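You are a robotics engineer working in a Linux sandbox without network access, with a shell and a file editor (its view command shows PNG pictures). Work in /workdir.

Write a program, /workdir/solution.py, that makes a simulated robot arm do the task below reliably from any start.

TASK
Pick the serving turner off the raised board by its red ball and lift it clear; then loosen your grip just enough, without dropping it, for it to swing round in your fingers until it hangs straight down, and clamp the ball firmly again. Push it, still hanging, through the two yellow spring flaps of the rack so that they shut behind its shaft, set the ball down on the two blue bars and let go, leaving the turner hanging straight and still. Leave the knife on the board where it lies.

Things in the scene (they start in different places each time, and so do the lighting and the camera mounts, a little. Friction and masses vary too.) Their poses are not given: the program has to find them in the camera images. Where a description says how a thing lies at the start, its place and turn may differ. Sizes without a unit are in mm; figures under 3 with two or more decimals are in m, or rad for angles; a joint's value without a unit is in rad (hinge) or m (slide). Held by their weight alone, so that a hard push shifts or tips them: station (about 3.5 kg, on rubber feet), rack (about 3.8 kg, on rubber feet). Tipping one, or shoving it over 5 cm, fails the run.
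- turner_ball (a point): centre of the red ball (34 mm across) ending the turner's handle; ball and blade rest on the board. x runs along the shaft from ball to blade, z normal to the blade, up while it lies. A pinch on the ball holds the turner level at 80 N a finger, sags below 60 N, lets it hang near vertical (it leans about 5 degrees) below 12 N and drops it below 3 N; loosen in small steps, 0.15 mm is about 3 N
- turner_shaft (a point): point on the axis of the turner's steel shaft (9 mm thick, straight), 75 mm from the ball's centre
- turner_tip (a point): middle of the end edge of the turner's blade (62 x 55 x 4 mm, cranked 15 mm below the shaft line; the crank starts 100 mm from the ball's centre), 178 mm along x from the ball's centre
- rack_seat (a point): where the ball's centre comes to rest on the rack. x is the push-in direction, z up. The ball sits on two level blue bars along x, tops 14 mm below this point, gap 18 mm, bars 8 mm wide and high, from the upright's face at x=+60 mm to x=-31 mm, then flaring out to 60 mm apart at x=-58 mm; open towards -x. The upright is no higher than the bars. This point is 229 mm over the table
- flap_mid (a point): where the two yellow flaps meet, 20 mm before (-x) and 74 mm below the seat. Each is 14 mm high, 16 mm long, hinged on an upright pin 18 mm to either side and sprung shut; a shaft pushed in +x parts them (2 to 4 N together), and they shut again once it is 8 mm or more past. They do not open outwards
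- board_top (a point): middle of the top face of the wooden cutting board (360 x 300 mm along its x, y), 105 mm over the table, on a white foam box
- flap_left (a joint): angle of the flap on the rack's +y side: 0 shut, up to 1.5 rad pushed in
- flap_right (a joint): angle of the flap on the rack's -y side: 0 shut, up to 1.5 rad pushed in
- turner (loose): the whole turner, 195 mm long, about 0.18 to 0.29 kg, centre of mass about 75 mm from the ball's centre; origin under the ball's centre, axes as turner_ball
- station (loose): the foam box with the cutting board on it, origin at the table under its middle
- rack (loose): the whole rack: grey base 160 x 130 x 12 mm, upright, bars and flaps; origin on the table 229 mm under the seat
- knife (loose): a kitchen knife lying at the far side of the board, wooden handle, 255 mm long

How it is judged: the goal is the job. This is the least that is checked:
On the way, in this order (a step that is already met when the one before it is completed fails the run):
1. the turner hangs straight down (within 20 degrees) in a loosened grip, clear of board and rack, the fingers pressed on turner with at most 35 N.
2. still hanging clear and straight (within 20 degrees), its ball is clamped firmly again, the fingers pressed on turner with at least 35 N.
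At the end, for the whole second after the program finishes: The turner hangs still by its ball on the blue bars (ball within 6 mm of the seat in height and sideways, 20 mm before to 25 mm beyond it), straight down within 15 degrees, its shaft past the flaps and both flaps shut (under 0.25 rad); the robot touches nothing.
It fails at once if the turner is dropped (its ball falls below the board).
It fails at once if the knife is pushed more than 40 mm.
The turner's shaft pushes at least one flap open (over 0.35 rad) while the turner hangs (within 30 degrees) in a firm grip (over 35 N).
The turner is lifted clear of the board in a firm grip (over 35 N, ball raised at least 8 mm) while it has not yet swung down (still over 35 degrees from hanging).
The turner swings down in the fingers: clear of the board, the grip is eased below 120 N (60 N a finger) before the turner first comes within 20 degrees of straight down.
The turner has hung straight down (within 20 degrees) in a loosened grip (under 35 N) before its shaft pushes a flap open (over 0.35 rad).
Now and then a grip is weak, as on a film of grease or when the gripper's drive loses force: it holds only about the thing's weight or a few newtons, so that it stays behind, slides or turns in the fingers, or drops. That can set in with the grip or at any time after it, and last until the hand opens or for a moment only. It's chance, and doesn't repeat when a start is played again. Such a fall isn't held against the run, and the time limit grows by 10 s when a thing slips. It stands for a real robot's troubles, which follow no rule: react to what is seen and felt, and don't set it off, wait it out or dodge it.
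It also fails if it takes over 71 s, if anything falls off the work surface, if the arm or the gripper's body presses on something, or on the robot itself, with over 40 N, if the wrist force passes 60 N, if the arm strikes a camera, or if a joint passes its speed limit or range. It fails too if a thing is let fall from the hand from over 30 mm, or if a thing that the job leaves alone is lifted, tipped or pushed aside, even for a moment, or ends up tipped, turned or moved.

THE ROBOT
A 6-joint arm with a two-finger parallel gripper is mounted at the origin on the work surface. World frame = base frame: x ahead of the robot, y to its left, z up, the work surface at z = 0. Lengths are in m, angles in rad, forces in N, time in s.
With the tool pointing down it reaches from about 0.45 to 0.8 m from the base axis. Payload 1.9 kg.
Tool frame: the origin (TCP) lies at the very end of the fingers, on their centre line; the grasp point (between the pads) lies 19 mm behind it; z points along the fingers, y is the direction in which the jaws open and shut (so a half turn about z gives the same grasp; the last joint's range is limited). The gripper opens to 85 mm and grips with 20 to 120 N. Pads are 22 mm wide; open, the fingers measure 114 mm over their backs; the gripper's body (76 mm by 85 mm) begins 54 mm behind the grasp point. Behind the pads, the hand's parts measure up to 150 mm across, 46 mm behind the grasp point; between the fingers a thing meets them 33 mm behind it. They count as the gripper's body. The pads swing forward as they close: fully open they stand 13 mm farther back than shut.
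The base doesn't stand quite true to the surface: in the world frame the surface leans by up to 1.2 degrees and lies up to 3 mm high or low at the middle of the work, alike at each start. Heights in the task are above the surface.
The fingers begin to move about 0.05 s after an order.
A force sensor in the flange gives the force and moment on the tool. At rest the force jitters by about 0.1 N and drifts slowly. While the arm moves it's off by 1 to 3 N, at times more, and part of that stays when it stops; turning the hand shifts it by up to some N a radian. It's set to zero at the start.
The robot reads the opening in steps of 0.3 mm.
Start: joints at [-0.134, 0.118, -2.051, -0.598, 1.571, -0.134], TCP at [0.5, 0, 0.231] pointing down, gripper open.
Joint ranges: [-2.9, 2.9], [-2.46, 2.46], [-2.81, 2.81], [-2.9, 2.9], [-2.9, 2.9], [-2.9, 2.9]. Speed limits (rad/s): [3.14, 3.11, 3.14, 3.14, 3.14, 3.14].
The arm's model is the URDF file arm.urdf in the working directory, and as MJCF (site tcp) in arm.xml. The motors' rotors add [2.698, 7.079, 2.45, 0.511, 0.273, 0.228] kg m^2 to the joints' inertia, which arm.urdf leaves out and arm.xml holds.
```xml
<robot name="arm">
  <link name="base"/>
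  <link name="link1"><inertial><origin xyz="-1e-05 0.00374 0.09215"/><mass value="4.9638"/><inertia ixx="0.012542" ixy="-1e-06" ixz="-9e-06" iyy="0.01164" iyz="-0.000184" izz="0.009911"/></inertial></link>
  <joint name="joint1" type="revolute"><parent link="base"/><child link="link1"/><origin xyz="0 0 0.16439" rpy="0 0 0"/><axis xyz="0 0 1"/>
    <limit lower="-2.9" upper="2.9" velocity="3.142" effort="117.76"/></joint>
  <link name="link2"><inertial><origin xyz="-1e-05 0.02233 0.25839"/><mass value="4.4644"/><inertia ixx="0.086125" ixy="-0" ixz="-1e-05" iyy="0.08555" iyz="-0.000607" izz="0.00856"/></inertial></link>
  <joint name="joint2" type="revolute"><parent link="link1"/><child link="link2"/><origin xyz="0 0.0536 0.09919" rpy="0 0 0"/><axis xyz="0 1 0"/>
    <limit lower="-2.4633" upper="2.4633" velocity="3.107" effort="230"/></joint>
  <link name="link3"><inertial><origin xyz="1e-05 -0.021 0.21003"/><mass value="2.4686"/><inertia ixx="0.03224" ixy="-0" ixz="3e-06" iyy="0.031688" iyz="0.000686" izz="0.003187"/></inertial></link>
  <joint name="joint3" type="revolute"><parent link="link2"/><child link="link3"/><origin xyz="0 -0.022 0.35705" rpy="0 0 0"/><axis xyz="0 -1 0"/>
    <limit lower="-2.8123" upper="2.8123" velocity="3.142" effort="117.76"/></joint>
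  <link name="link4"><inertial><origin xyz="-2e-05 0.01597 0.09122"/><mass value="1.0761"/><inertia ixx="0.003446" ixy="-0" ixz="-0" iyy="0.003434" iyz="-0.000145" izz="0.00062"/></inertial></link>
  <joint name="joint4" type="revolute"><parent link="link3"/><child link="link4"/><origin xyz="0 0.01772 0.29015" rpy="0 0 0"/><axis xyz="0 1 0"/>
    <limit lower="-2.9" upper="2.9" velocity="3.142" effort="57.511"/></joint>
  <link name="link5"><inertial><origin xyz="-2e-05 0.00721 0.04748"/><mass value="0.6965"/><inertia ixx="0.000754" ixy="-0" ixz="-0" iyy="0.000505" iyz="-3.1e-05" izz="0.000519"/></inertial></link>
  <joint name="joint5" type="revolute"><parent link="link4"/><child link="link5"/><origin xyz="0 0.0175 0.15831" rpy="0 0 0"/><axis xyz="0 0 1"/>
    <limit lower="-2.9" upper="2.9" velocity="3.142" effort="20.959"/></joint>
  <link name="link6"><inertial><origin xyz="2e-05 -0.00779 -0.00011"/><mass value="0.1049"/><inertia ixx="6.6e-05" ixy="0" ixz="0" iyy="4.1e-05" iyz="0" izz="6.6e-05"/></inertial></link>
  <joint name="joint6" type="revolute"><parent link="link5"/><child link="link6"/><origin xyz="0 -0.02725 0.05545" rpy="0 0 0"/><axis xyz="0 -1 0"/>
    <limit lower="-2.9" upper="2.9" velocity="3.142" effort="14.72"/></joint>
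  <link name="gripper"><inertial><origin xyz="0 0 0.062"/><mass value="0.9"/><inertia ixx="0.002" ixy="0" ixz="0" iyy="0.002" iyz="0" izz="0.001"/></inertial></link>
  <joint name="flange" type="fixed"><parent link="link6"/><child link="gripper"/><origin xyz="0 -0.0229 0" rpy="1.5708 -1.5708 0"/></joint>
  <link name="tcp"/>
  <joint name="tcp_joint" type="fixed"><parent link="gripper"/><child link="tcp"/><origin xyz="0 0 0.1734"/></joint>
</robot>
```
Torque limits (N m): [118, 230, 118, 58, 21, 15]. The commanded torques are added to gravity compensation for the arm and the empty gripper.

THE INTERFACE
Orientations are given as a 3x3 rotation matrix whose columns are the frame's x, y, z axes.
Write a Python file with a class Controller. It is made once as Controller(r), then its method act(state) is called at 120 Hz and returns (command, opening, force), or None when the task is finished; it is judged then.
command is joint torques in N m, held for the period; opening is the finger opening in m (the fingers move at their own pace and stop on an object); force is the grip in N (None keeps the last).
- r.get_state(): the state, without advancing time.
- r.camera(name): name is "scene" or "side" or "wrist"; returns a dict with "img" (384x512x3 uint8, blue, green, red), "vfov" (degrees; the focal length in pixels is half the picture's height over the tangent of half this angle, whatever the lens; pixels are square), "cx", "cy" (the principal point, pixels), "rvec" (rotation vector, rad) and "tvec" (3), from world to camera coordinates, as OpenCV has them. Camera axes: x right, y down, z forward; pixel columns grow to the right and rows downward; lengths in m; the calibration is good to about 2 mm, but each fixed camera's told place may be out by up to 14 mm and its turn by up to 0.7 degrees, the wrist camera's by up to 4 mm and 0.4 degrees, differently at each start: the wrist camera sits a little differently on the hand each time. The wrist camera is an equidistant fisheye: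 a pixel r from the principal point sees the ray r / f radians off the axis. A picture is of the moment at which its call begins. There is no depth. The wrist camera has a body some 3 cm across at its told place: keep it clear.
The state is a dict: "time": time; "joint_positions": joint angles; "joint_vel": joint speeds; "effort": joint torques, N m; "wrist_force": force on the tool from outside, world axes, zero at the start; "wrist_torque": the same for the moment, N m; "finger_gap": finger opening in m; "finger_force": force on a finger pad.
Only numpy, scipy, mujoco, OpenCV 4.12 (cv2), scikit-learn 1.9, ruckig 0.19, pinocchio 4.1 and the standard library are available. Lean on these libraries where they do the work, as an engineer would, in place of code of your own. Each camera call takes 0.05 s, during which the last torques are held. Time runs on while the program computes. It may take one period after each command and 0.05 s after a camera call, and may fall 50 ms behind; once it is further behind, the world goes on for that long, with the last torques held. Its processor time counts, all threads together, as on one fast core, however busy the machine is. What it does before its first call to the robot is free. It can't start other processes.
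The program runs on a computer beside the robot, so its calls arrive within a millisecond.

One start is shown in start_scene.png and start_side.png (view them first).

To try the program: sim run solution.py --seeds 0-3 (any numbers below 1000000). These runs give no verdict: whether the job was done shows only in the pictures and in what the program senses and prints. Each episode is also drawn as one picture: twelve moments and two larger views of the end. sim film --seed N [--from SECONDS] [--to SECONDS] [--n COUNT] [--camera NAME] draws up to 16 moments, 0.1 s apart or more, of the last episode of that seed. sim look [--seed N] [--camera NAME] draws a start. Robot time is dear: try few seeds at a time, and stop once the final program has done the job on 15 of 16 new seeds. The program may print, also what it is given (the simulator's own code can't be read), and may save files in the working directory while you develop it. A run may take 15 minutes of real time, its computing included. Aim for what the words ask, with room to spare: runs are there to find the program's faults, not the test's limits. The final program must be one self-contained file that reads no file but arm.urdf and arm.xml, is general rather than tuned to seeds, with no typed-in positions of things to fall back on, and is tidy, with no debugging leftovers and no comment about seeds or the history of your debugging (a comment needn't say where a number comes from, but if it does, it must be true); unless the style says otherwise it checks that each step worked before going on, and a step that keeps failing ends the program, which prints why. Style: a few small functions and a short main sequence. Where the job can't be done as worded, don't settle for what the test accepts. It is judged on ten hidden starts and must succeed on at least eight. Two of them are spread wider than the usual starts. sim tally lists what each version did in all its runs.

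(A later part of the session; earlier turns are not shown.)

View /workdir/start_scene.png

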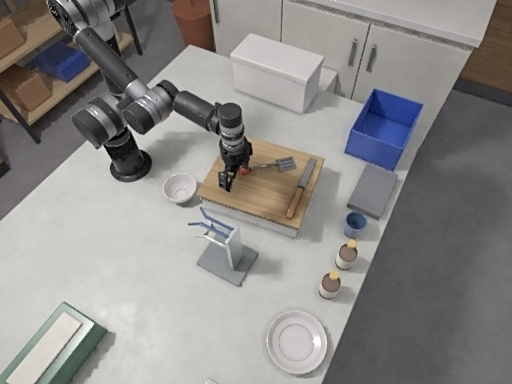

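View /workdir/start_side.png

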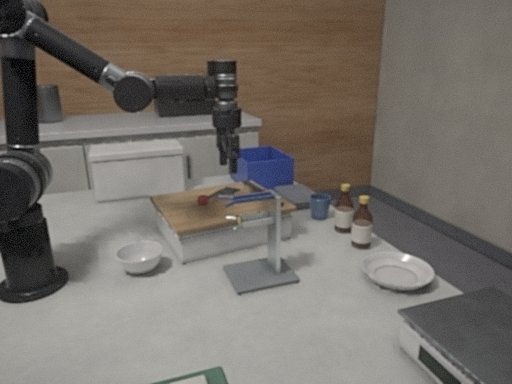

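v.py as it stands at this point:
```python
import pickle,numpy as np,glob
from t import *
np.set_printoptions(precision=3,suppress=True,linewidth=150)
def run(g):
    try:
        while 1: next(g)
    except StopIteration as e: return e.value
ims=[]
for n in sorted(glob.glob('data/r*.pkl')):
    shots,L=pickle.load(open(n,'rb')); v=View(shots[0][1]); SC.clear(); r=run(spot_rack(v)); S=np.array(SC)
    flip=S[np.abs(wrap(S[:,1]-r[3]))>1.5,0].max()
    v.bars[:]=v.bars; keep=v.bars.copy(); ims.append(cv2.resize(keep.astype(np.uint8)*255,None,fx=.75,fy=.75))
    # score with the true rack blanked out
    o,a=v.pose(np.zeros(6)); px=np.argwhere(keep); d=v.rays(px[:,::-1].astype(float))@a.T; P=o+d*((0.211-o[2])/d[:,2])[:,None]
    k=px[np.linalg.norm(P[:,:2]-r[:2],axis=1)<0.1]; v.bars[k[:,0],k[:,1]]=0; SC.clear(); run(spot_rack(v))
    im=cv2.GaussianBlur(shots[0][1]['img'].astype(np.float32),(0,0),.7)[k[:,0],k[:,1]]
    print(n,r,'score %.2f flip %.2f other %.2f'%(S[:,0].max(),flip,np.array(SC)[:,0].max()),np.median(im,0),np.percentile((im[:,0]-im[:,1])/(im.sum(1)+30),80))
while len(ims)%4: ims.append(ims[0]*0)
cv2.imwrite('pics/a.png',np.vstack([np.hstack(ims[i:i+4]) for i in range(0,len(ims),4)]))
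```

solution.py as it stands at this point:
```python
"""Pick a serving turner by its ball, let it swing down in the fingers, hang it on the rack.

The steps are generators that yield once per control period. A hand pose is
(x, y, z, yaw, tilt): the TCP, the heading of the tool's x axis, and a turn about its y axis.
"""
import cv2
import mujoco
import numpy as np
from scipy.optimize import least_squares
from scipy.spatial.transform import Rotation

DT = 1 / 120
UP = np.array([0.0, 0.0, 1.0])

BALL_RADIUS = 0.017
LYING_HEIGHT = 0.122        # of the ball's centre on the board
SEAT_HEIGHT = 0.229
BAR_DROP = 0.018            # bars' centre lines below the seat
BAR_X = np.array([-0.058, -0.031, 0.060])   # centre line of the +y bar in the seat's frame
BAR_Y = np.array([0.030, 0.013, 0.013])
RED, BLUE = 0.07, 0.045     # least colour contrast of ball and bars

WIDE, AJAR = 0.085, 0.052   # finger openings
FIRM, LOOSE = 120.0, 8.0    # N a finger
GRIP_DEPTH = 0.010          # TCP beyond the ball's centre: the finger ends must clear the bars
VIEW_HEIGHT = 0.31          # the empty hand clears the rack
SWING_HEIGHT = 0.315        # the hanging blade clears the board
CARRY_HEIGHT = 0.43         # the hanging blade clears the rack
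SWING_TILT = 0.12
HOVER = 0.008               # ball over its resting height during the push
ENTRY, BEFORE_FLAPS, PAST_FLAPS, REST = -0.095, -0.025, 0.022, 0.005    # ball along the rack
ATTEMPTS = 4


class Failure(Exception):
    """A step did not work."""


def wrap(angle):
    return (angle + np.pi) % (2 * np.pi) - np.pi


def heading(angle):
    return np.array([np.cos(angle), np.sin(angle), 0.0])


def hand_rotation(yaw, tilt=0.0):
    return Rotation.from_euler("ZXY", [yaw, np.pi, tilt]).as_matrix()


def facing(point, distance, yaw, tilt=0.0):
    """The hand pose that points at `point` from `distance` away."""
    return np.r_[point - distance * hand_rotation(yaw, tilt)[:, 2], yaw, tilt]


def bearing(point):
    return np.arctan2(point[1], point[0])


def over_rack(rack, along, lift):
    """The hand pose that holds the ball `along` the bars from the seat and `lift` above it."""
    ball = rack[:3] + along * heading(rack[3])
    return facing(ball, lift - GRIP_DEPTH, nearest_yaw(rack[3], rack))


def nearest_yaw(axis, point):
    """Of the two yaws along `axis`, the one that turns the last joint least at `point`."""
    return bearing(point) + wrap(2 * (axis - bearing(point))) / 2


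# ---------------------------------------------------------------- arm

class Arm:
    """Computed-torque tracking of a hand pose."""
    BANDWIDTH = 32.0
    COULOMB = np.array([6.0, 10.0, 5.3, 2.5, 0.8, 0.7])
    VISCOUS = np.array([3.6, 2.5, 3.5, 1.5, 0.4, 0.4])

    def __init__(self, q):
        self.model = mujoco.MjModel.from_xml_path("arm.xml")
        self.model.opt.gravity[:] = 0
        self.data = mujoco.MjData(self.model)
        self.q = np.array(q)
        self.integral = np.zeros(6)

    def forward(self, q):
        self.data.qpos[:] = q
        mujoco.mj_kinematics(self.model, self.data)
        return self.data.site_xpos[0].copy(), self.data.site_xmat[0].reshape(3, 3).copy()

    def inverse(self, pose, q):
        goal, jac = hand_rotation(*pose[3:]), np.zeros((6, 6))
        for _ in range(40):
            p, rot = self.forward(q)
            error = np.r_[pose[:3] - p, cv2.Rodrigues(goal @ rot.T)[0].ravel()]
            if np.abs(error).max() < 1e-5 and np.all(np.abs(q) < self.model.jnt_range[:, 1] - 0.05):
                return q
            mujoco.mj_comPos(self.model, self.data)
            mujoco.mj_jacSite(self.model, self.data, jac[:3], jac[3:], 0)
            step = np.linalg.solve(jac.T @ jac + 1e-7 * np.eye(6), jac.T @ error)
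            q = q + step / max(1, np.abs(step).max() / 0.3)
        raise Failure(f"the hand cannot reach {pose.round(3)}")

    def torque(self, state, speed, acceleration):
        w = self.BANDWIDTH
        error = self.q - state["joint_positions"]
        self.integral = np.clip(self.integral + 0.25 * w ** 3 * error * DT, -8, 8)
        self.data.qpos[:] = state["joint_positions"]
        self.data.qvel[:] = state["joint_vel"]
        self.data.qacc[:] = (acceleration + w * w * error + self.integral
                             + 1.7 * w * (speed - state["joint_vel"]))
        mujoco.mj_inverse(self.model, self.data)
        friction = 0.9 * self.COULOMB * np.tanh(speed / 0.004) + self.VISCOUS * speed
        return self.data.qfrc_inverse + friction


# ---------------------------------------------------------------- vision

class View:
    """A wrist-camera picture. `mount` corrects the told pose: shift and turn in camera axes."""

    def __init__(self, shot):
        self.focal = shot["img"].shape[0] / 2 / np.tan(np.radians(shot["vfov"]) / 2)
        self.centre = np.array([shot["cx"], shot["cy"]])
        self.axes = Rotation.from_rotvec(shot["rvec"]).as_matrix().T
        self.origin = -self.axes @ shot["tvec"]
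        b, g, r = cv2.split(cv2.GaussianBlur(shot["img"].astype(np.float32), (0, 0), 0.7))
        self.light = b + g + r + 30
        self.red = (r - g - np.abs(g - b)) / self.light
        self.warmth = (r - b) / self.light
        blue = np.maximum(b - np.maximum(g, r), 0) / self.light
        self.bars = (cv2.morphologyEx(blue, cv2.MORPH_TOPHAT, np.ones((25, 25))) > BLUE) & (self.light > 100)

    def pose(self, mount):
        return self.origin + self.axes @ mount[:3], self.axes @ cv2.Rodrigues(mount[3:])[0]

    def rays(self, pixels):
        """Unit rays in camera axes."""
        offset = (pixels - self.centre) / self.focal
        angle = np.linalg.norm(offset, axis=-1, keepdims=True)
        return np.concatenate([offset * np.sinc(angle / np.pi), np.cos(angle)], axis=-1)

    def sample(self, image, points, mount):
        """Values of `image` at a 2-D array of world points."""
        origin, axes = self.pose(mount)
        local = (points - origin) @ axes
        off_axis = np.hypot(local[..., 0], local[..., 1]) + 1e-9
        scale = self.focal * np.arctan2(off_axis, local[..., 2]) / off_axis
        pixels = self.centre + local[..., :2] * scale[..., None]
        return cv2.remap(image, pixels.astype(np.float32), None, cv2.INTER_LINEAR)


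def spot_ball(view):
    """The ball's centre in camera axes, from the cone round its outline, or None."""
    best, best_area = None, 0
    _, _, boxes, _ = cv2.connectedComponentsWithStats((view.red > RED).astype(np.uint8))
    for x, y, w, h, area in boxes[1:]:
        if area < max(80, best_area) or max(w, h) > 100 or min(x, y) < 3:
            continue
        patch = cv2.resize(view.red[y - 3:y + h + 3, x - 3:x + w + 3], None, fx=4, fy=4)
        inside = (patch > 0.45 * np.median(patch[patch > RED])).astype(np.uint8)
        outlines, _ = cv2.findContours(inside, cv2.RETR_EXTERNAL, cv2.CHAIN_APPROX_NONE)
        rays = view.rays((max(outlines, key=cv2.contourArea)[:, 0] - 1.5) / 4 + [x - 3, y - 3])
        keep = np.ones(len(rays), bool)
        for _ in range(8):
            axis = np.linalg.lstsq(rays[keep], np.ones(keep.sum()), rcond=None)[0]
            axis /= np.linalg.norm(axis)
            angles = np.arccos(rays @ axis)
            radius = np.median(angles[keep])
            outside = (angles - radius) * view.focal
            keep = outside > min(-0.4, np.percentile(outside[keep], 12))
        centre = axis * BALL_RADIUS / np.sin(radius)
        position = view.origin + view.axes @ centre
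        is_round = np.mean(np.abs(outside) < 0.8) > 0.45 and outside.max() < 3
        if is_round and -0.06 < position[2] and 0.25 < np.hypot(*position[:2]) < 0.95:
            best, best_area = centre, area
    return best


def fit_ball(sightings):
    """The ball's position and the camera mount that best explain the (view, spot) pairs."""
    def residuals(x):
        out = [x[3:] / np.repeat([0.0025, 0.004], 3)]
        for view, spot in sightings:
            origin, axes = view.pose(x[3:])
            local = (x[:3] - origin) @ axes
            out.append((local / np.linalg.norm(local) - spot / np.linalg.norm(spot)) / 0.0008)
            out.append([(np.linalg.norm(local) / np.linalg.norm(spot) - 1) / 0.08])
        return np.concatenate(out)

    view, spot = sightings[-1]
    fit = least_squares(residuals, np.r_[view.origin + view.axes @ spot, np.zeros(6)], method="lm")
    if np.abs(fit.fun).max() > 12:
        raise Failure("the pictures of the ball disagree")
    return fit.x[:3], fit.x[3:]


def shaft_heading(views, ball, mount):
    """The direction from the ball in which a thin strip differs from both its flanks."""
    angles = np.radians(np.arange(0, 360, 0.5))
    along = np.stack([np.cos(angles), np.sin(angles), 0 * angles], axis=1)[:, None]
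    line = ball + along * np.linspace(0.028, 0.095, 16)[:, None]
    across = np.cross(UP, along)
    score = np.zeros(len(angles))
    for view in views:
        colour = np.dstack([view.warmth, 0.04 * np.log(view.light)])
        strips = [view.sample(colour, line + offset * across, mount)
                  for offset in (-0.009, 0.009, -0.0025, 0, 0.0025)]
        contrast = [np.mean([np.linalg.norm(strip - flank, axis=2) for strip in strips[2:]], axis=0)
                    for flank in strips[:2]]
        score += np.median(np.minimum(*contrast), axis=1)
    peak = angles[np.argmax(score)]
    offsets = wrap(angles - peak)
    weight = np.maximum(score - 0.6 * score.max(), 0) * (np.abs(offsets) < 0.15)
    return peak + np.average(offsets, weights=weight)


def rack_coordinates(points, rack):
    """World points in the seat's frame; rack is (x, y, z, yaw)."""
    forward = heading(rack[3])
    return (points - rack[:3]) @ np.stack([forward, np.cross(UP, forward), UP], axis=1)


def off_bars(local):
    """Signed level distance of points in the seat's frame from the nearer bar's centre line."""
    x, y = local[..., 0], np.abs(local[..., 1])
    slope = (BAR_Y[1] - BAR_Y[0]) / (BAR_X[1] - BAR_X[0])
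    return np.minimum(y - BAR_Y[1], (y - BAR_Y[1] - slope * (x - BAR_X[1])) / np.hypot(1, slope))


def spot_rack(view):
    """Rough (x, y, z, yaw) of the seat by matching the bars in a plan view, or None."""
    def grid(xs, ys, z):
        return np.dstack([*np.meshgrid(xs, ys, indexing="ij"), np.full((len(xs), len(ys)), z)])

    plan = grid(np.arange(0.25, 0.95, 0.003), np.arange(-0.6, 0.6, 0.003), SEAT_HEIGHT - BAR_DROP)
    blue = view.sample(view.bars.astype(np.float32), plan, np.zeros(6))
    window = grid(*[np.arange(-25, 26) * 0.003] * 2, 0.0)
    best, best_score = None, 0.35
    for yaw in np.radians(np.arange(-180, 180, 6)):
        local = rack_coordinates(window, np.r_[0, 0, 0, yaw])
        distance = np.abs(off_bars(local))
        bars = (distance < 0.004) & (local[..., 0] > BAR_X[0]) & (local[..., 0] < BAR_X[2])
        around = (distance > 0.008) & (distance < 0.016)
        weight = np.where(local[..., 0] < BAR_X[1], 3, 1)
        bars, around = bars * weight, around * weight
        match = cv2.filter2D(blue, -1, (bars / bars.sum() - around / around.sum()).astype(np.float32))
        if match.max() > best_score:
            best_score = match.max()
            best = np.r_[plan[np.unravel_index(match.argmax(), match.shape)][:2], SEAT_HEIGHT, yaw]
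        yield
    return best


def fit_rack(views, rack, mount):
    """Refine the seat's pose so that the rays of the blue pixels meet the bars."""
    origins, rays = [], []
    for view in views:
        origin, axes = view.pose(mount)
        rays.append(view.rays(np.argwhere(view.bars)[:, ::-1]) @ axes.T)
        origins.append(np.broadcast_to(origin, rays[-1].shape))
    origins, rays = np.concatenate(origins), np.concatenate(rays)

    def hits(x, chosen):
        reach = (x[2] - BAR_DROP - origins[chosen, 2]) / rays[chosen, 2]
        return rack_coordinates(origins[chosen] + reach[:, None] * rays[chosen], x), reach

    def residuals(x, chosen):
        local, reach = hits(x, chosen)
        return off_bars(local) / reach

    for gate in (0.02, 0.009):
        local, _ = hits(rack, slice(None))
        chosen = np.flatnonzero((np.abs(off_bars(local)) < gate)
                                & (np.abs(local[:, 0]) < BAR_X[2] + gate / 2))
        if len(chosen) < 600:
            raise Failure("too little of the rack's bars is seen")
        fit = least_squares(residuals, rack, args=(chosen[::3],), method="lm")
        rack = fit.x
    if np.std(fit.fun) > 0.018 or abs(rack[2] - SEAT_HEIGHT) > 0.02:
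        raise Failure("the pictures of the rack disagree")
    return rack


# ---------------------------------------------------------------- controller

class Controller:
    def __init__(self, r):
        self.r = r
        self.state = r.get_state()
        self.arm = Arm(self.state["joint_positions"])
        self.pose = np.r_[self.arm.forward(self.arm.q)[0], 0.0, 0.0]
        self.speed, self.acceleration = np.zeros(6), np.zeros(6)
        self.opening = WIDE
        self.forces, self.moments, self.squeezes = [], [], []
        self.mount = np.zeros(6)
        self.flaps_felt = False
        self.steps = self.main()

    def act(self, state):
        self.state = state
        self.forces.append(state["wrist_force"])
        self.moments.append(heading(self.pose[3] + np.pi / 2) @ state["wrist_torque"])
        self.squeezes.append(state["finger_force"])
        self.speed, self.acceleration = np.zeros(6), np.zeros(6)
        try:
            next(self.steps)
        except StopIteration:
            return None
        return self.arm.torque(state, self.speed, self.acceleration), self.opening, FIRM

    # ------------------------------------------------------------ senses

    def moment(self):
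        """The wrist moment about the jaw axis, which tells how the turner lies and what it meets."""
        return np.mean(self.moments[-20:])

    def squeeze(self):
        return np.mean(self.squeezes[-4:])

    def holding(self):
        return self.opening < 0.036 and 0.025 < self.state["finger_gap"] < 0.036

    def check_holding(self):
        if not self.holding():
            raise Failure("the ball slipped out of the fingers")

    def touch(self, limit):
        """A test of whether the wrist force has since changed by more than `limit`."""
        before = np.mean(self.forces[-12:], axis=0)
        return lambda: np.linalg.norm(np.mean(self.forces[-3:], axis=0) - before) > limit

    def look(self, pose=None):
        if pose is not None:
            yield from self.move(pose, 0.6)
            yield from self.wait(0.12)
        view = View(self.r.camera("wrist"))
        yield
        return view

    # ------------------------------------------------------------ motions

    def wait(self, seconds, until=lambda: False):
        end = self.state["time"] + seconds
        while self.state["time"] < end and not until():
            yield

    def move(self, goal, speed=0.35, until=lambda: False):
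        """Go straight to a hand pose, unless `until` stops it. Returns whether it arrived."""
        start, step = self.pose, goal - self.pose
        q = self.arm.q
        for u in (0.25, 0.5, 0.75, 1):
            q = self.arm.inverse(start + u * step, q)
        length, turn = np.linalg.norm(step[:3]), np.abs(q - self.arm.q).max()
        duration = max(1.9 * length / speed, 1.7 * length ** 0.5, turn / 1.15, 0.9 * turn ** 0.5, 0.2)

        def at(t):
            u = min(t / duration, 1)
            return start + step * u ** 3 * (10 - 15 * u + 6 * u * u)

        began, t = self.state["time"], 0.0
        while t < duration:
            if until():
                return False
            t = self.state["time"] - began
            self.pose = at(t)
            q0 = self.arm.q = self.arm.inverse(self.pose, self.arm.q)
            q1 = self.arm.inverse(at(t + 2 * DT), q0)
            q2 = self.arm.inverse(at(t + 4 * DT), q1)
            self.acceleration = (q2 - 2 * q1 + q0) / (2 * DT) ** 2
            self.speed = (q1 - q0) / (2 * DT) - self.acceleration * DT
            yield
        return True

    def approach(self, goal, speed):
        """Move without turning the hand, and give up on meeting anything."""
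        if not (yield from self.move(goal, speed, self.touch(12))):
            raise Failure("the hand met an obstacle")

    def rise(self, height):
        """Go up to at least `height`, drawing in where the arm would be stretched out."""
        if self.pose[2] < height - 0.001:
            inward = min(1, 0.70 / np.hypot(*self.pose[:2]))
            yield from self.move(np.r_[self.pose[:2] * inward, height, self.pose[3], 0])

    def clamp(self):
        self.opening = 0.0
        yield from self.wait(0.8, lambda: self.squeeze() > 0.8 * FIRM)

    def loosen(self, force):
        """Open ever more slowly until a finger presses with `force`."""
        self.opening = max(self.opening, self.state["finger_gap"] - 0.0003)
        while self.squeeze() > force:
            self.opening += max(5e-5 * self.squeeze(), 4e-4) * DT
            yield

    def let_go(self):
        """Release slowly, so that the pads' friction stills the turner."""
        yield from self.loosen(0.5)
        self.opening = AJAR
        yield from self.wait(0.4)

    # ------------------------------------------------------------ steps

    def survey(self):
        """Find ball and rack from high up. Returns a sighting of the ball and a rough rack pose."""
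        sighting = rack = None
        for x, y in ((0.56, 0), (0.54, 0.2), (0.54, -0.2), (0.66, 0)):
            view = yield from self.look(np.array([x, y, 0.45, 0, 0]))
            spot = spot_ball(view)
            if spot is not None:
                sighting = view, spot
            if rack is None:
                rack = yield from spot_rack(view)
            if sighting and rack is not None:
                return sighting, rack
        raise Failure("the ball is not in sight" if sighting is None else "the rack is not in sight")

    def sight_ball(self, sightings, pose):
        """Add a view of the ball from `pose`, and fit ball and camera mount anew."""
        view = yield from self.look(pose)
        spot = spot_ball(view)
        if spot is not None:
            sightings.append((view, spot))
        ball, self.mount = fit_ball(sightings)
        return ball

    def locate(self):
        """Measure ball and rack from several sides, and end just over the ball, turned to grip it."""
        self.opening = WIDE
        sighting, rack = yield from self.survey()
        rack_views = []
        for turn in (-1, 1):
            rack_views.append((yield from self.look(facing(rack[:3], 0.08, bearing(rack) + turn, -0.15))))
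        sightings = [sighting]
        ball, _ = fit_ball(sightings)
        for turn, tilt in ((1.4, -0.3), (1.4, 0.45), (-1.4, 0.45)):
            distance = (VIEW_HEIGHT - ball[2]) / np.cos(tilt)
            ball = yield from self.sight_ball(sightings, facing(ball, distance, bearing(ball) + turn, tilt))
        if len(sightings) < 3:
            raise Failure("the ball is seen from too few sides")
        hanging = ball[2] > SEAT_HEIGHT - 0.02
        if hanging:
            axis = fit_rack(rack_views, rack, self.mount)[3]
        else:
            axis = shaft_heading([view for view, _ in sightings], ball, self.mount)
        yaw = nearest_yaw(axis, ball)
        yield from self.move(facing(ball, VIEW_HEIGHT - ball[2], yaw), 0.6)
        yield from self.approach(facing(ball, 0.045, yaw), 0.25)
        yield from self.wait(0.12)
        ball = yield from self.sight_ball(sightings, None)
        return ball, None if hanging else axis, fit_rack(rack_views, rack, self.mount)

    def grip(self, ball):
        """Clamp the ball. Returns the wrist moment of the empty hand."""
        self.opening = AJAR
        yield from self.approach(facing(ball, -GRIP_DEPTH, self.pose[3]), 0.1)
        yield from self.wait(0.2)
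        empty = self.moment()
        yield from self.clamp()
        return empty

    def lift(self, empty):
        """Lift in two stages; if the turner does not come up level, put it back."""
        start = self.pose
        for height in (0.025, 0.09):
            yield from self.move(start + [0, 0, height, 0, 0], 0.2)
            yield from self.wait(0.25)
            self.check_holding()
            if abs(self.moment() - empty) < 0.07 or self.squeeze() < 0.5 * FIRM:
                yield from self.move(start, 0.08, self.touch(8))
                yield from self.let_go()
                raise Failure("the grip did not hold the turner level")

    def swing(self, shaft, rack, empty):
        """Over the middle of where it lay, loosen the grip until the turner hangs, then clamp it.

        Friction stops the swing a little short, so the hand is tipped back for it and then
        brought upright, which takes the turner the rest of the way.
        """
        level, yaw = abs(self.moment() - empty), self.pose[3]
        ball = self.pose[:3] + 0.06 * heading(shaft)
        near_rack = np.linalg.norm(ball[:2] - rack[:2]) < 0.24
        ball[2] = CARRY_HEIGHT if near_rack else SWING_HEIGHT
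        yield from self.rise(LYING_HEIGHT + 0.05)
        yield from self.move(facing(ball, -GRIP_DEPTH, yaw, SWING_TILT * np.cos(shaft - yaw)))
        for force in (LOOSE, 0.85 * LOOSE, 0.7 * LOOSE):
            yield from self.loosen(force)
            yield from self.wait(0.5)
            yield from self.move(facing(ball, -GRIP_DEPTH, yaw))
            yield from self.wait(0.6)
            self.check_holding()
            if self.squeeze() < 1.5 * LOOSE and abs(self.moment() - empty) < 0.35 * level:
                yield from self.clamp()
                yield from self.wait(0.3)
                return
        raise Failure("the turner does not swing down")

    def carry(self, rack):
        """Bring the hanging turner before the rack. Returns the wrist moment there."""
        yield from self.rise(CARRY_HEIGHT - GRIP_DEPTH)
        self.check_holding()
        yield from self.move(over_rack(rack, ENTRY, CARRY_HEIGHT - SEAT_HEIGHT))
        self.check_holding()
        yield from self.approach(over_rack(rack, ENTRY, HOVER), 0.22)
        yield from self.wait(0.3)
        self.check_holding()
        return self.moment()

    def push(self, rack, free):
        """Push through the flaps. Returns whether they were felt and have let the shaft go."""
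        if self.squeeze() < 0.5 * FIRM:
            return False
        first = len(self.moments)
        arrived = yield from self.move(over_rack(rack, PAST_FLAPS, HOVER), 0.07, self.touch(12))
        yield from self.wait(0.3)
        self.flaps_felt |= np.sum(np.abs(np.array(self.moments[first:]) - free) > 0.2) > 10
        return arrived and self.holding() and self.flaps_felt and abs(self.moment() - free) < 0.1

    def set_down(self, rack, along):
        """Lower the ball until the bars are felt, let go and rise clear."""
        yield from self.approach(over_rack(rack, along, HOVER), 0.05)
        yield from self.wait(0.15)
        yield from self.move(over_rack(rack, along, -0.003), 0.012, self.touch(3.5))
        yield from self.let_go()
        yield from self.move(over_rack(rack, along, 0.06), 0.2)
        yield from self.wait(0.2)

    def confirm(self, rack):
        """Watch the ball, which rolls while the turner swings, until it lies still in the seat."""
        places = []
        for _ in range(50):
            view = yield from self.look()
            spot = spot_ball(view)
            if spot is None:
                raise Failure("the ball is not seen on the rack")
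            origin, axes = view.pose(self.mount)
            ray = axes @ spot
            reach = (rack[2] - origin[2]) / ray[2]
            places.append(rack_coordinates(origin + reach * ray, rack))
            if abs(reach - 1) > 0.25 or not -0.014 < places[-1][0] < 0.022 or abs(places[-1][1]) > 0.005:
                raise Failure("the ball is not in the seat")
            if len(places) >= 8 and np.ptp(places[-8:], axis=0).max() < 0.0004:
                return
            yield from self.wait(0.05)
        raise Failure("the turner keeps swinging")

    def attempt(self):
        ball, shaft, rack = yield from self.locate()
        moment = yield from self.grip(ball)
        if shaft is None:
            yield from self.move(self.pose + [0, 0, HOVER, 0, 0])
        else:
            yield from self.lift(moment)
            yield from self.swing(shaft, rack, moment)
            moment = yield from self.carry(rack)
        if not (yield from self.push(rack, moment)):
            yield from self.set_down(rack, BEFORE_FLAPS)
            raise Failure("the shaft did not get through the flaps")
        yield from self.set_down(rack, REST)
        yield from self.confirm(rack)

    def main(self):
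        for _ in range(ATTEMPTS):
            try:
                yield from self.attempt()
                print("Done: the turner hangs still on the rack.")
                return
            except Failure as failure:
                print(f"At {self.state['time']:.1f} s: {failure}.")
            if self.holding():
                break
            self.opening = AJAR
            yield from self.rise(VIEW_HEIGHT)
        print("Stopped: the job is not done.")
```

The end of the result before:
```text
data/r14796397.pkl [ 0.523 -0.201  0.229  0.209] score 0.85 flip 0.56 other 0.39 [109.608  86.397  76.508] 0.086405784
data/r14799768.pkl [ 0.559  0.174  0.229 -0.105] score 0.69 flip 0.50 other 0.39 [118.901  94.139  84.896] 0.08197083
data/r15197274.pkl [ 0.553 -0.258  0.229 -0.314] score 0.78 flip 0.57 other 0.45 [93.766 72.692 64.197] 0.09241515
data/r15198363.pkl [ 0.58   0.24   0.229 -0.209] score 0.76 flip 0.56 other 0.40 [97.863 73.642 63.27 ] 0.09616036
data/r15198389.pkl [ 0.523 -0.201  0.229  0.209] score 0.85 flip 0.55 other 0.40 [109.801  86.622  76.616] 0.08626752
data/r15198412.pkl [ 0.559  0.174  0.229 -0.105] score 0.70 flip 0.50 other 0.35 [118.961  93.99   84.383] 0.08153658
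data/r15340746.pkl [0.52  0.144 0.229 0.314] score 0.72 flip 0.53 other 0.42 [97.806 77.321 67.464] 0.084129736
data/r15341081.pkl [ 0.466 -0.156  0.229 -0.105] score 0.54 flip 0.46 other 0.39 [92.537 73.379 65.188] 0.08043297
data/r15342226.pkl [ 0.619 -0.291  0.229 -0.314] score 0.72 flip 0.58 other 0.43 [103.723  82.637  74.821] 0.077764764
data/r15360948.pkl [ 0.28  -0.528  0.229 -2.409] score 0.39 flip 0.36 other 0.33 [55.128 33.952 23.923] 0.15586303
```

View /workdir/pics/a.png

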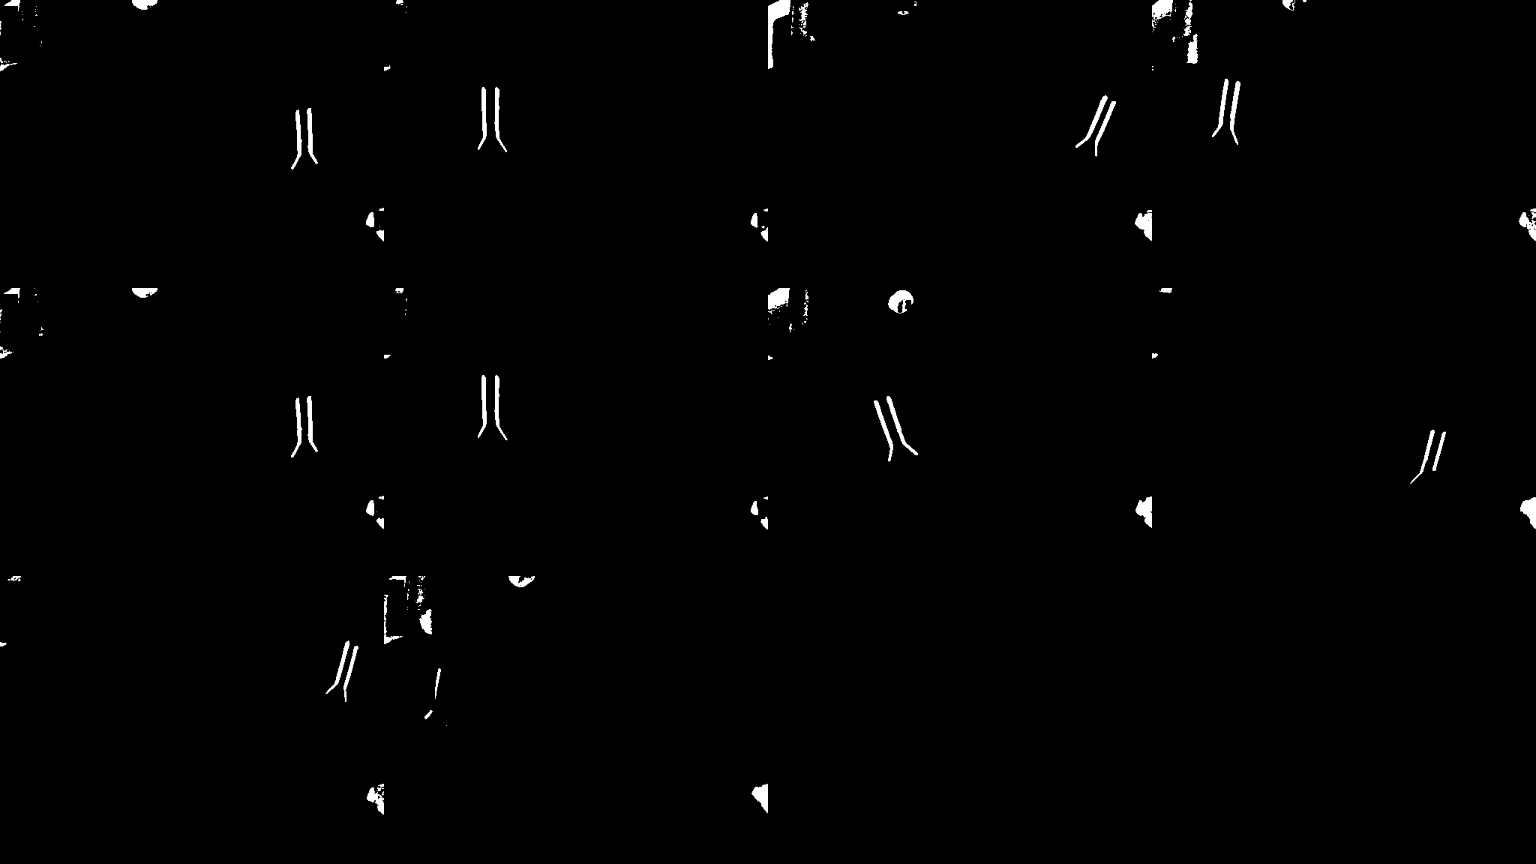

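```bash
cd /workdir; python3 - <<'EOF'
s=open('solution.py').read()
s=s.replace('''        blue = np.maximum(b - np.maximum(g, r), 0) / self.light
        self.bars = (cv2.morphologyEx(blue, cv2.MORPH_TOPHAT, np.ones((25, 25))) > BLUE) & (self.light > 100)
''','''        blue = np.clip(np.minimum(b - r, 2 * (b - g)) / self.light, 0, 0.15) * (self.light > 100)
        self.thin_blue = cv2.morphologyEx(blue, cv2.MORPH_TOPHAT, np.ones((25, 25)))
''').replace("0.07, 0.045 ","0.07, 0.055 ").replace("np.argwhere(view.bars)","np.argwhere(view.thin_blue > BLUE)")
a=s.index("def spot_rack"); b=s.index("def fit_rack")
s=s[:a]+'''def spot_rack(view):
    """Match the bars in a plan view. Returns the score and a rough (x, y, z, yaw) of the seat."""
    def grid(xs, ys, z):
        return np.dstack([*np.meshgrid(xs, ys, indexing="ij"), np.full((len(xs), len(ys)), z)])

    cell, half = 0.003, 24
    plan = grid(np.arange(0.25, 0.95, cell), np.arange(-0.62, 0.62, cell), SEAT_HEIGHT - BAR_DROP)
    blue = view.sample(view.thin_blue, plan, np.zeros(6))
    blue[::7, ::7] += 0.05      # keeps the correlation low where the picture is blank
    window = grid(*[np.arange(-half, half + 1) * cell] * 2, 0.0)
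    best_score, best = 0.0, None
    for yaw in np.radians(np.arange(-180, 180, 6)):
        local = rack_coordinates(window, np.r_[0, 0, 0, yaw])
        bars = np.exp(-(off_bars(local) / 0.0055) ** 2) * (np.abs(local[..., 0]) < BAR_X[2])
        match = cv2.matchTemplate(blue, bars.astype(np.float32), cv2.TM_CCOEFF_NORMED)
        _, score, _, (column, row) = cv2.minMaxLoc(match)
        if score > best_score:
            best_score, best = score, np.r_[plan[row + half, column + half, :2], SEAT_HEIGHT, yaw]
        yield
    return best_score, best


'''+s[b:]
open('solution.py','w').write(s)
open('t.py','w').write(s.replace("        yield\n    return best_score","        SC.append((score,yaw))\n        yield\n    return best_score")+"\nSC=[]\n")
EOF
cat > v.py <<'EOF'
import pickle,numpy as np,glob,time
from t import *
np.set_printoptions(precision=3,suppress=True,linewidth=150)
def run(g):
    try:
        while 1: next(g)
    except StopIteration as e: return e.value
ims=[]
for n in sorted(glob.glob('data/r*.pkl')):
    shots,L=pickle.load(open(n,'rb')); v=View(shots[0][1]); SC.clear(); t=time.process_time(); sc,r=run(spot_rack(v)); t=time.process_time()-t; S=np.array(SC)
    flip=S[np.abs(wrap(S[:,1]-r[3]))>1.5,0].max()
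    ims.append(cv2.resize((v.thin_blue*1700).astype(np.uint8),None,fx=.75,fy=.75))
    ims.append(cv2.resize(((View(shots[1][1]).thin_blue>BLUE)*255).astype(np.uint8),None,fx=.75,fy=.75))
    o,a=v.pose(np.zeros(6)); px=np.argwhere(v.thin_blue>-1); d=v.rays(px[:,::-1].astype(float))@a.T; P=o+d*((0.211-o[2])/d[:,2])[:,None]
    k=px[np.linalg.norm(P[:,:2]-r[:2],axis=1)<0.09]; v.thin_blue[k[:,0],k[:,1]]=0; SC.clear(); o,_=run(spot_rack(v))
    try: f=fit_rack([View(s[1]) for s in shots[1:3]],r,np.zeros(6))
    except Failure as e: f=e
    print(n,r,'score %.2f flip %.2f other %.2f t %.2f'%(sc,flip,o,t),f)
while len(ims)%4: ims.append(ims[0]*0)
cv2.imwrite('pics/a.png',np.vstack([np.hstack(ims[i:i+4]) for i in range(0,len(ims),4)]))
EOF
python3 v.py
```

View /workdir/pics/a.png

```text
data/r14796397.pkl [ 0.526 -0.2    0.229  0.209] score 0.91 flip 0.78 other 0.34 t 0.08 [ 0.526 -0.202  0.233  0.196]
data/r14799768.pkl [ 0.559  0.175  0.229 -0.105] score 0.90 flip 0.77 other 0.33 t 0.08 [ 0.562  0.173  0.235 -0.067]
data/r15197274.pkl [ 0.553 -0.26   0.229 -0.314] score 0.88 flip 0.78 other 0.35 t 0.08 [ 0.556 -0.26   0.236 -0.36 ]
data/r15198363.pkl [ 0.58   0.238  0.229 -0.314] score 0.88 flip 0.78 other 0.51 t 0.08 [ 0.58   0.236  0.235 -0.273]
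data/r15198389.pkl [ 0.526 -0.2    0.229  0.209] score 0.91 flip 0.78 other 0.35 t 0.08 [ 0.527 -0.203  0.235  0.191]
data/r15198412.pkl [ 0.559  0.175  0.229 -0.105] score 0.90 flip 0.77 other 0.32 t 0.08 [ 0.561  0.172  0.239 -0.069]
data/r15340746.pkl [0.517 0.142 0.229 0.314] score 0.87 flip 0.75 other 0.42 t 0.08 [0.521 0.142 0.234 0.264]
data/r15341081.pkl [ 0.46  -0.155  0.229 -0.105] score 0.83 flip 0.76 other 0.32 t 0.08 [ 0.46  -0.154  0.233 -0.131]
data/r15342226.pkl [ 0.619 -0.29   0.229 -0.209] score 0.88 flip 0.78 other 0.40 t 0.09 [ 0.617 -0.294  0.228 -0.253]
data/r15360948.pkl [ 0.562  0.289  0.229 -0.314] score 0.79 flip 0.61 other 0.35 t 0.09 too little of the rack's bars is seen
```

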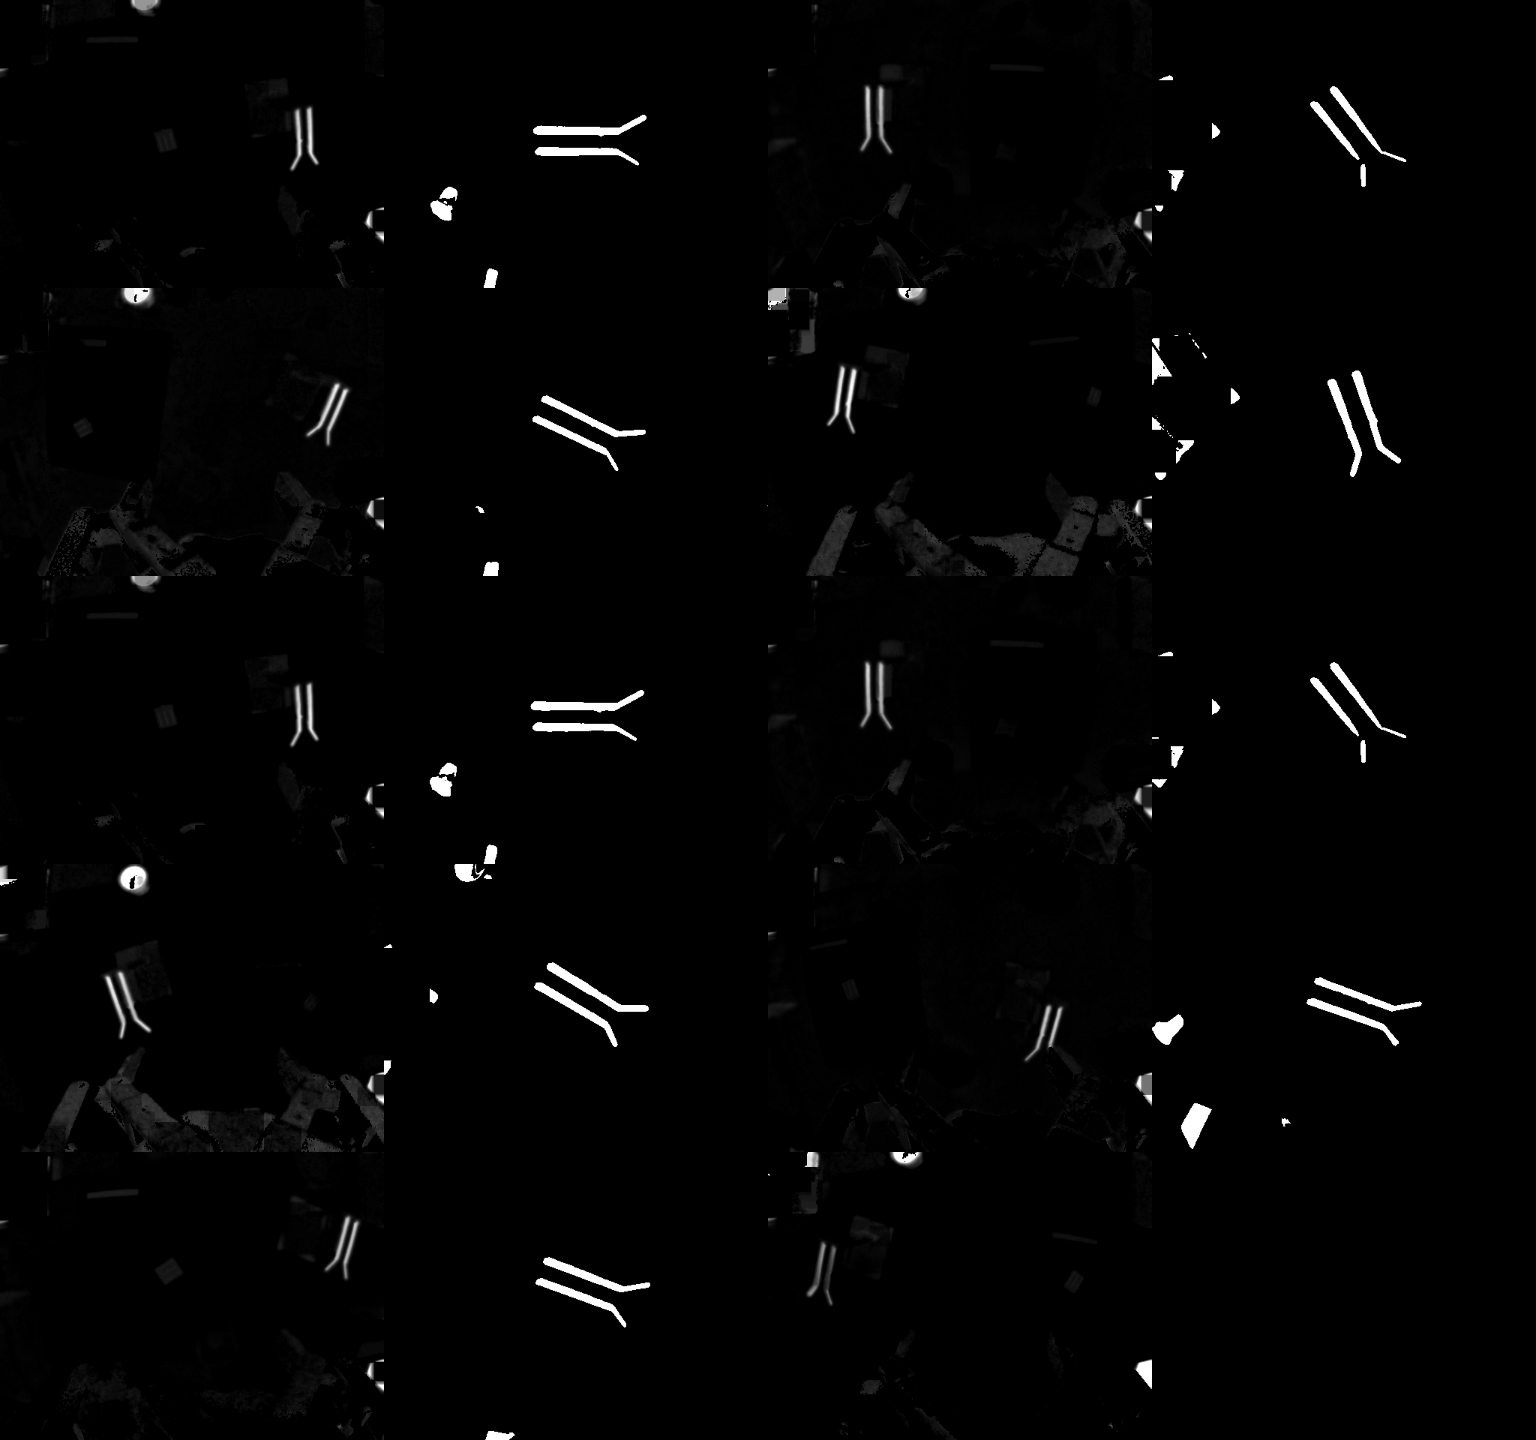

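```bash
cd /workdir; python3 - <<'EOF'
s=open('solution.py').read()
a=s.index("def fit_rack"); b=s.index("# ---------------------------------------------------------------- controller")
s=s[:a]+'''def fit_rack(views, rack, mount):
    """Refine the seat's pose so that the rays of the bars' blue pixels meet the bars."""
    def hits(x, origins, rays):
        reach = (x[2] - BAR_DROP - origins[..., 2]) / rays[:, 2]
        return rack_coordinates(origins + reach[:, None] * rays, x), reach

    def bar_rays(view, x, gate):
        origin, axes = view.pose(mount)
        rows, columns = np.nonzero(view.thin_blue > BLUE)
        rays, blue = view.rays(np.c_[columns, rows]) @ axes.T, view.thin_blue[rows, columns]
        local, _ = hits(x, origin, rays)
        near = (np.abs(off_bars(local)) < gate) & (np.abs(local[:, 0]) < BAR_X[2] + gate / 2)
        if near.sum() < 500:
            raise Failure("too little of the rack's bars is seen")
        rays = rays[near & (blue > 0.5 * np.percentile(blue[near], 85))][::2]
        return np.c_[np.broadcast_to(origin, rays.shape), rays]

    def residuals(x, lines):
        local, reach = hits(x, lines[:, :3], lines[:, 3:])
        return off_bars(local) / reach

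    for gate in (0.02, 0.01):
        lines = np.concatenate([bar_rays(view, rack, gate) for view in views])
        fit = least_squares(residuals, rack, args=(lines,), method="lm")
        rack = fit.x
    if np.std(fit.fun) > 0.018 or abs(rack[2] - SEAT_HEIGHT) > 0.02:
        raise Failure("the pictures of the rack disagree")
    return rack


'''+s[b:]
s=s.replace("0.07, 0.055 ","0.055, 0.02 ")
s=s.replace('''    fit = least_squares(residuals, np.r_[view.origin + view.axes @ spot, np.zeros(6)], method="lm")
    if np.abs(fit.fun).max() > 12:''','''    guess = np.r_[view.origin + view.axes @ spot, np.zeros(6)]
    fit = least_squares(residuals, guess, loss="soft_l1", f_scale=2, x_scale=0.003, ftol=1e-4)
    if np.sort(np.abs(fit.fun))[-4] > 6:''')
a=s.index("    def survey"); b=s.index("    def sight_ball")
s=s[:a]+'''    def survey(self):
        """Find ball and rack from high up. Returns a sighting of the ball and a rough rack pose."""
        sighting, matches = None, []
        for x, y in ((0.56, 0), (0.50, 0.2), (0.50, -0.2), (0.66, 0)):
            view = yield from self.look(np.array([x, y, 0.45, 0, 0]))
            spot = spot_ball(view)
            if spot is not None:
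                sighting = view, spot
            matches.append((yield from spot_rack(view)))
            score, rack = max(matches, key=lambda match: match[0])
            if sighting and score > 0.75:
                break
        if sighting is None or score < 0.55:
            raise Failure(f"the {'rack' if sighting else 'ball'} is not in sight")
        return sighting, rack

    def inspect_rack(self, rack):
        """Take a close view of the rack from either side. Returns them and a better rough pose."""
        views, matches = [], []
        for turn in (-1, 1):
            views.append((yield from self.look(facing(rack[:3], 0.08, bearing(rack) + turn, -0.15))))
            matches.append((yield from spot_rack(views[-1])))
        score, rack = max(matches, key=lambda match: match[0])
        if score < 0.6:
            raise Failure("the rack is not where it seemed to be")
        return views, rack

'''+s[b:]
s=s.replace('''        rack_views = []
        for turn in (-1, 1):
            rack_views.append((yield from self.look(facing(rack[:3], 0.08, bearing(rack) + turn, -0.15))))
''','''        rack_views, rack = yield from self.inspect_rack(rack)
''')
open('solution.py','w').write(s)
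EOF
cat > v.py <<'EOF'
import pickle,numpy as np,glob,time
from solution import *
np.set_printoptions(precision=4,suppress=True,linewidth=170)
def run(g):
    try:
        while 1: next(g)
    except StopIteration as e: return e.value
for n in sorted(glob.glob('data/r*.pkl'))[2:]:
    shots,L=pickle.load(open(n,'rb')); V=[View(s[1]) for s in shots[:7]]
    S=[(V[i],spot_ball(V[i])) for i in (0,3,4,5,6)]; t=time.process_time(); b,m=fit_ball(S); t=time.process_time()-t
    pl=[float(v.sample(v.red,b[None,None]+np.random.randn(1,30,3)*.005,m).mean()) for v,_ in S]
    ms=[run(spot_rack(v)) for v in V[1:3]]
    try: f=fit_rack(V[1:3],max(ms,key=lambda x:x[0])[1],m)
    except Failure as e: f=e
    print(n,b,'%.3f'%t,np.round(pl,2),np.round([x[0] for x in ms],2),f)
EOF
python3 v.py; cat solution.py hook.py > dev.py; sim run dev.py --seeds 5,8,9,10
```

```text
data/r15197274.pkl [0.5547 0.1568 0.1229] 0.011 [0.2  0.2  0.21 0.21 0.21] [0.88 0.86] [ 0.556  -0.2603  0.2285 -0.3601]
data/r15198363.pkl [ 0.433  -0.2803  0.1201] 0.015 [0.21 0.22 0.21 0.22 0.22] [0.85 0.9 ] [ 0.5799  0.2351  0.2294 -0.2737]
seed 5: ran (41.19 s)
  peaks (forces smoothed over 0.04 s; joint_speed as a share of its limit): {'wrist_N': 13.53, 'joint_speed': 0.71}
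  printed:
     14.5 locate M=-0.135 sq=0 (array([ 0.3881, -0.1921,  0.1203]), np.float64(5.7634122454796115), array([ 0.5581,  0.2918,  0.23  , -0.3672])) [-0.0008  0.0019 -0.0005 -0.0012  0.003  -0.0034]
     16.0 grip M=0.082 sq=99 -0.12405107148153735 
     17.5 lift M=0.023 sq=119  
     22.7 swing M=-0.129 sq=119  
     28.3 carry M=-0.093 sq=119 -0.09303264974804451 
     31.8 push M=-0.070 sq=119 True peak 0.54 flaps at [-31, -14]
     39.1 set_down M=-0.111 sq=0  dz 4.7
     39.9 confirm M=-0.108 sq=0  [-0.0777  0.5615  0.    ]
    Done: the turner hangs still on the rack.
    LOG data/r15495214.pkl
seed 8: ran (40.55 s)
  peaks (forces smoothed over 0.04 s; joint_speed as a share of its limit): {'wrist_N': 12.86, 'joint_speed': 0.7}
  printed:
     14.8 locate M=0.003 sq=0 (array([0.4287, 0.1618, 0.121 ]), np.float64(0.8788129439958023), array([ 0.516 , -0.2314,  0.228 , -0.1054])) [ 0.0022 -0.0029 -0.0003 -0.0019 -0.0008 -0.0002]
     16.2 grip M=0.176 sq=100 0.0034519793242606747 
     17.7 lift M=0.126 sq=119  
     22.7 swing M=-0.018 sq=119  
     27.7 carry M=-0.011 sq=119 -0.011102153167865432 
     31.2 push M=-0.016 sq=119 True peak 0.52 flaps at [-24, -9]
     38.4 set_down M=-0.004 sq=0  dz 1.4
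     39.2 confirm M=-0.002 sq=0  [1.4239 0.1433 0.    ]
    Done: the turner hangs still on the rack.
    LOG data/r15493925.pkl
seed 9: ran (41.45 s)
  peaks (forces smoothed over 0.04 s; joint_speed as a share of its limit): {'wrist_N': 10.48, 'joint_speed': 0.68}
  printed:
     15.1 locate M=0.012 sq=0 (array([ 0.5382, -0.426 ,  0.12  ]), np.float64(2.0298609684777), array([0.4406, 0.136 , 0.2285, 0.0943])) [-0.0009 -0.0017  0.0027 -0.0031  0.0012  0.0025]
     16.6 grip M=0.121 sq=100 0.013470112026156372 
     18.0 lift M=-0.149 sq=119  
     23.1 swing M=0.021 sq=119  
     28.6 carry M=0.013 sq=119 0.01295165904096375 
     32.0 push M=0.004 sq=119 True peak 0.50 flaps at [-27, -12]
     39.3 set_down M=-0.007 sq=0  dz 0.8
     40.1 confirm M=-0.005 sq=0  [ 9.422   0.7434 -0.    ]
    Done: the turner hangs still on the rack.
    LOG data/r15495204.pkl
seed 10: ran (38.43 s)
  peaks (forces smoothed over 0.04 s; joint_speed as a share of its limit): {'wrist_N': 11.98, 'joint_speed': 0.68}
  printed:
     13.0 locate M=0.008 sq=0 (array([0.5485, 0.0385, 0.1212]), np.float64(2.3625261997142815), array([ 0.5298, -0.2222,  0.2303,  0.2793])) [ 0.0058 -0.0019  0.0005  0.0026 -0.0018 -0.0002]
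     14.5 grip M=0.127 sq=100 0.006502318962271663 
     15.9 lift M=-0.220 sq=119  
     20.9 swing M=0.014 sq=119  
     25.3 carry M=0.018 sq=119 0.017881747358487854 
     28.8 push M=0.012 sq=119 True peak 0.50 flaps at [-30, -14]
     36.3 set_down M=-0.013 sq=0  dz -1.0
     37.1 confirm M=-0.012 sq=0  [11.2353 -0.2021  0.    ]
    Done: the turner hangs still on the rack.
    LOG data/r15492314.pkl
seed 5 drawn, picture: /workdir/pics/film_17_5.png
seed 8 drawn, picture: /workdir/pics/film_17_8.png
seed 9 drawn, picture: /workdir/pics/film_17_9.png
seed 10 drawn, picture: /workdir/pics/film_17_10.png
4 run
Traceback (most recent call last):
  File "/workdir/v.py", line 10, in <module>
    S=[(V[i],spot_ball(V[i])) for i in (0,3,4,5,6)]; t=time.process_time(); b,m=fit_ball(S); t=time.process_time()-t
                                                                                ~~~~~~~~^^^
  File "/workdir/solution.py", line 195, in fit_ball
    raise Failure("the pictures of the ball disagree")
solution.Failure: the pictures of the ball disagree
```

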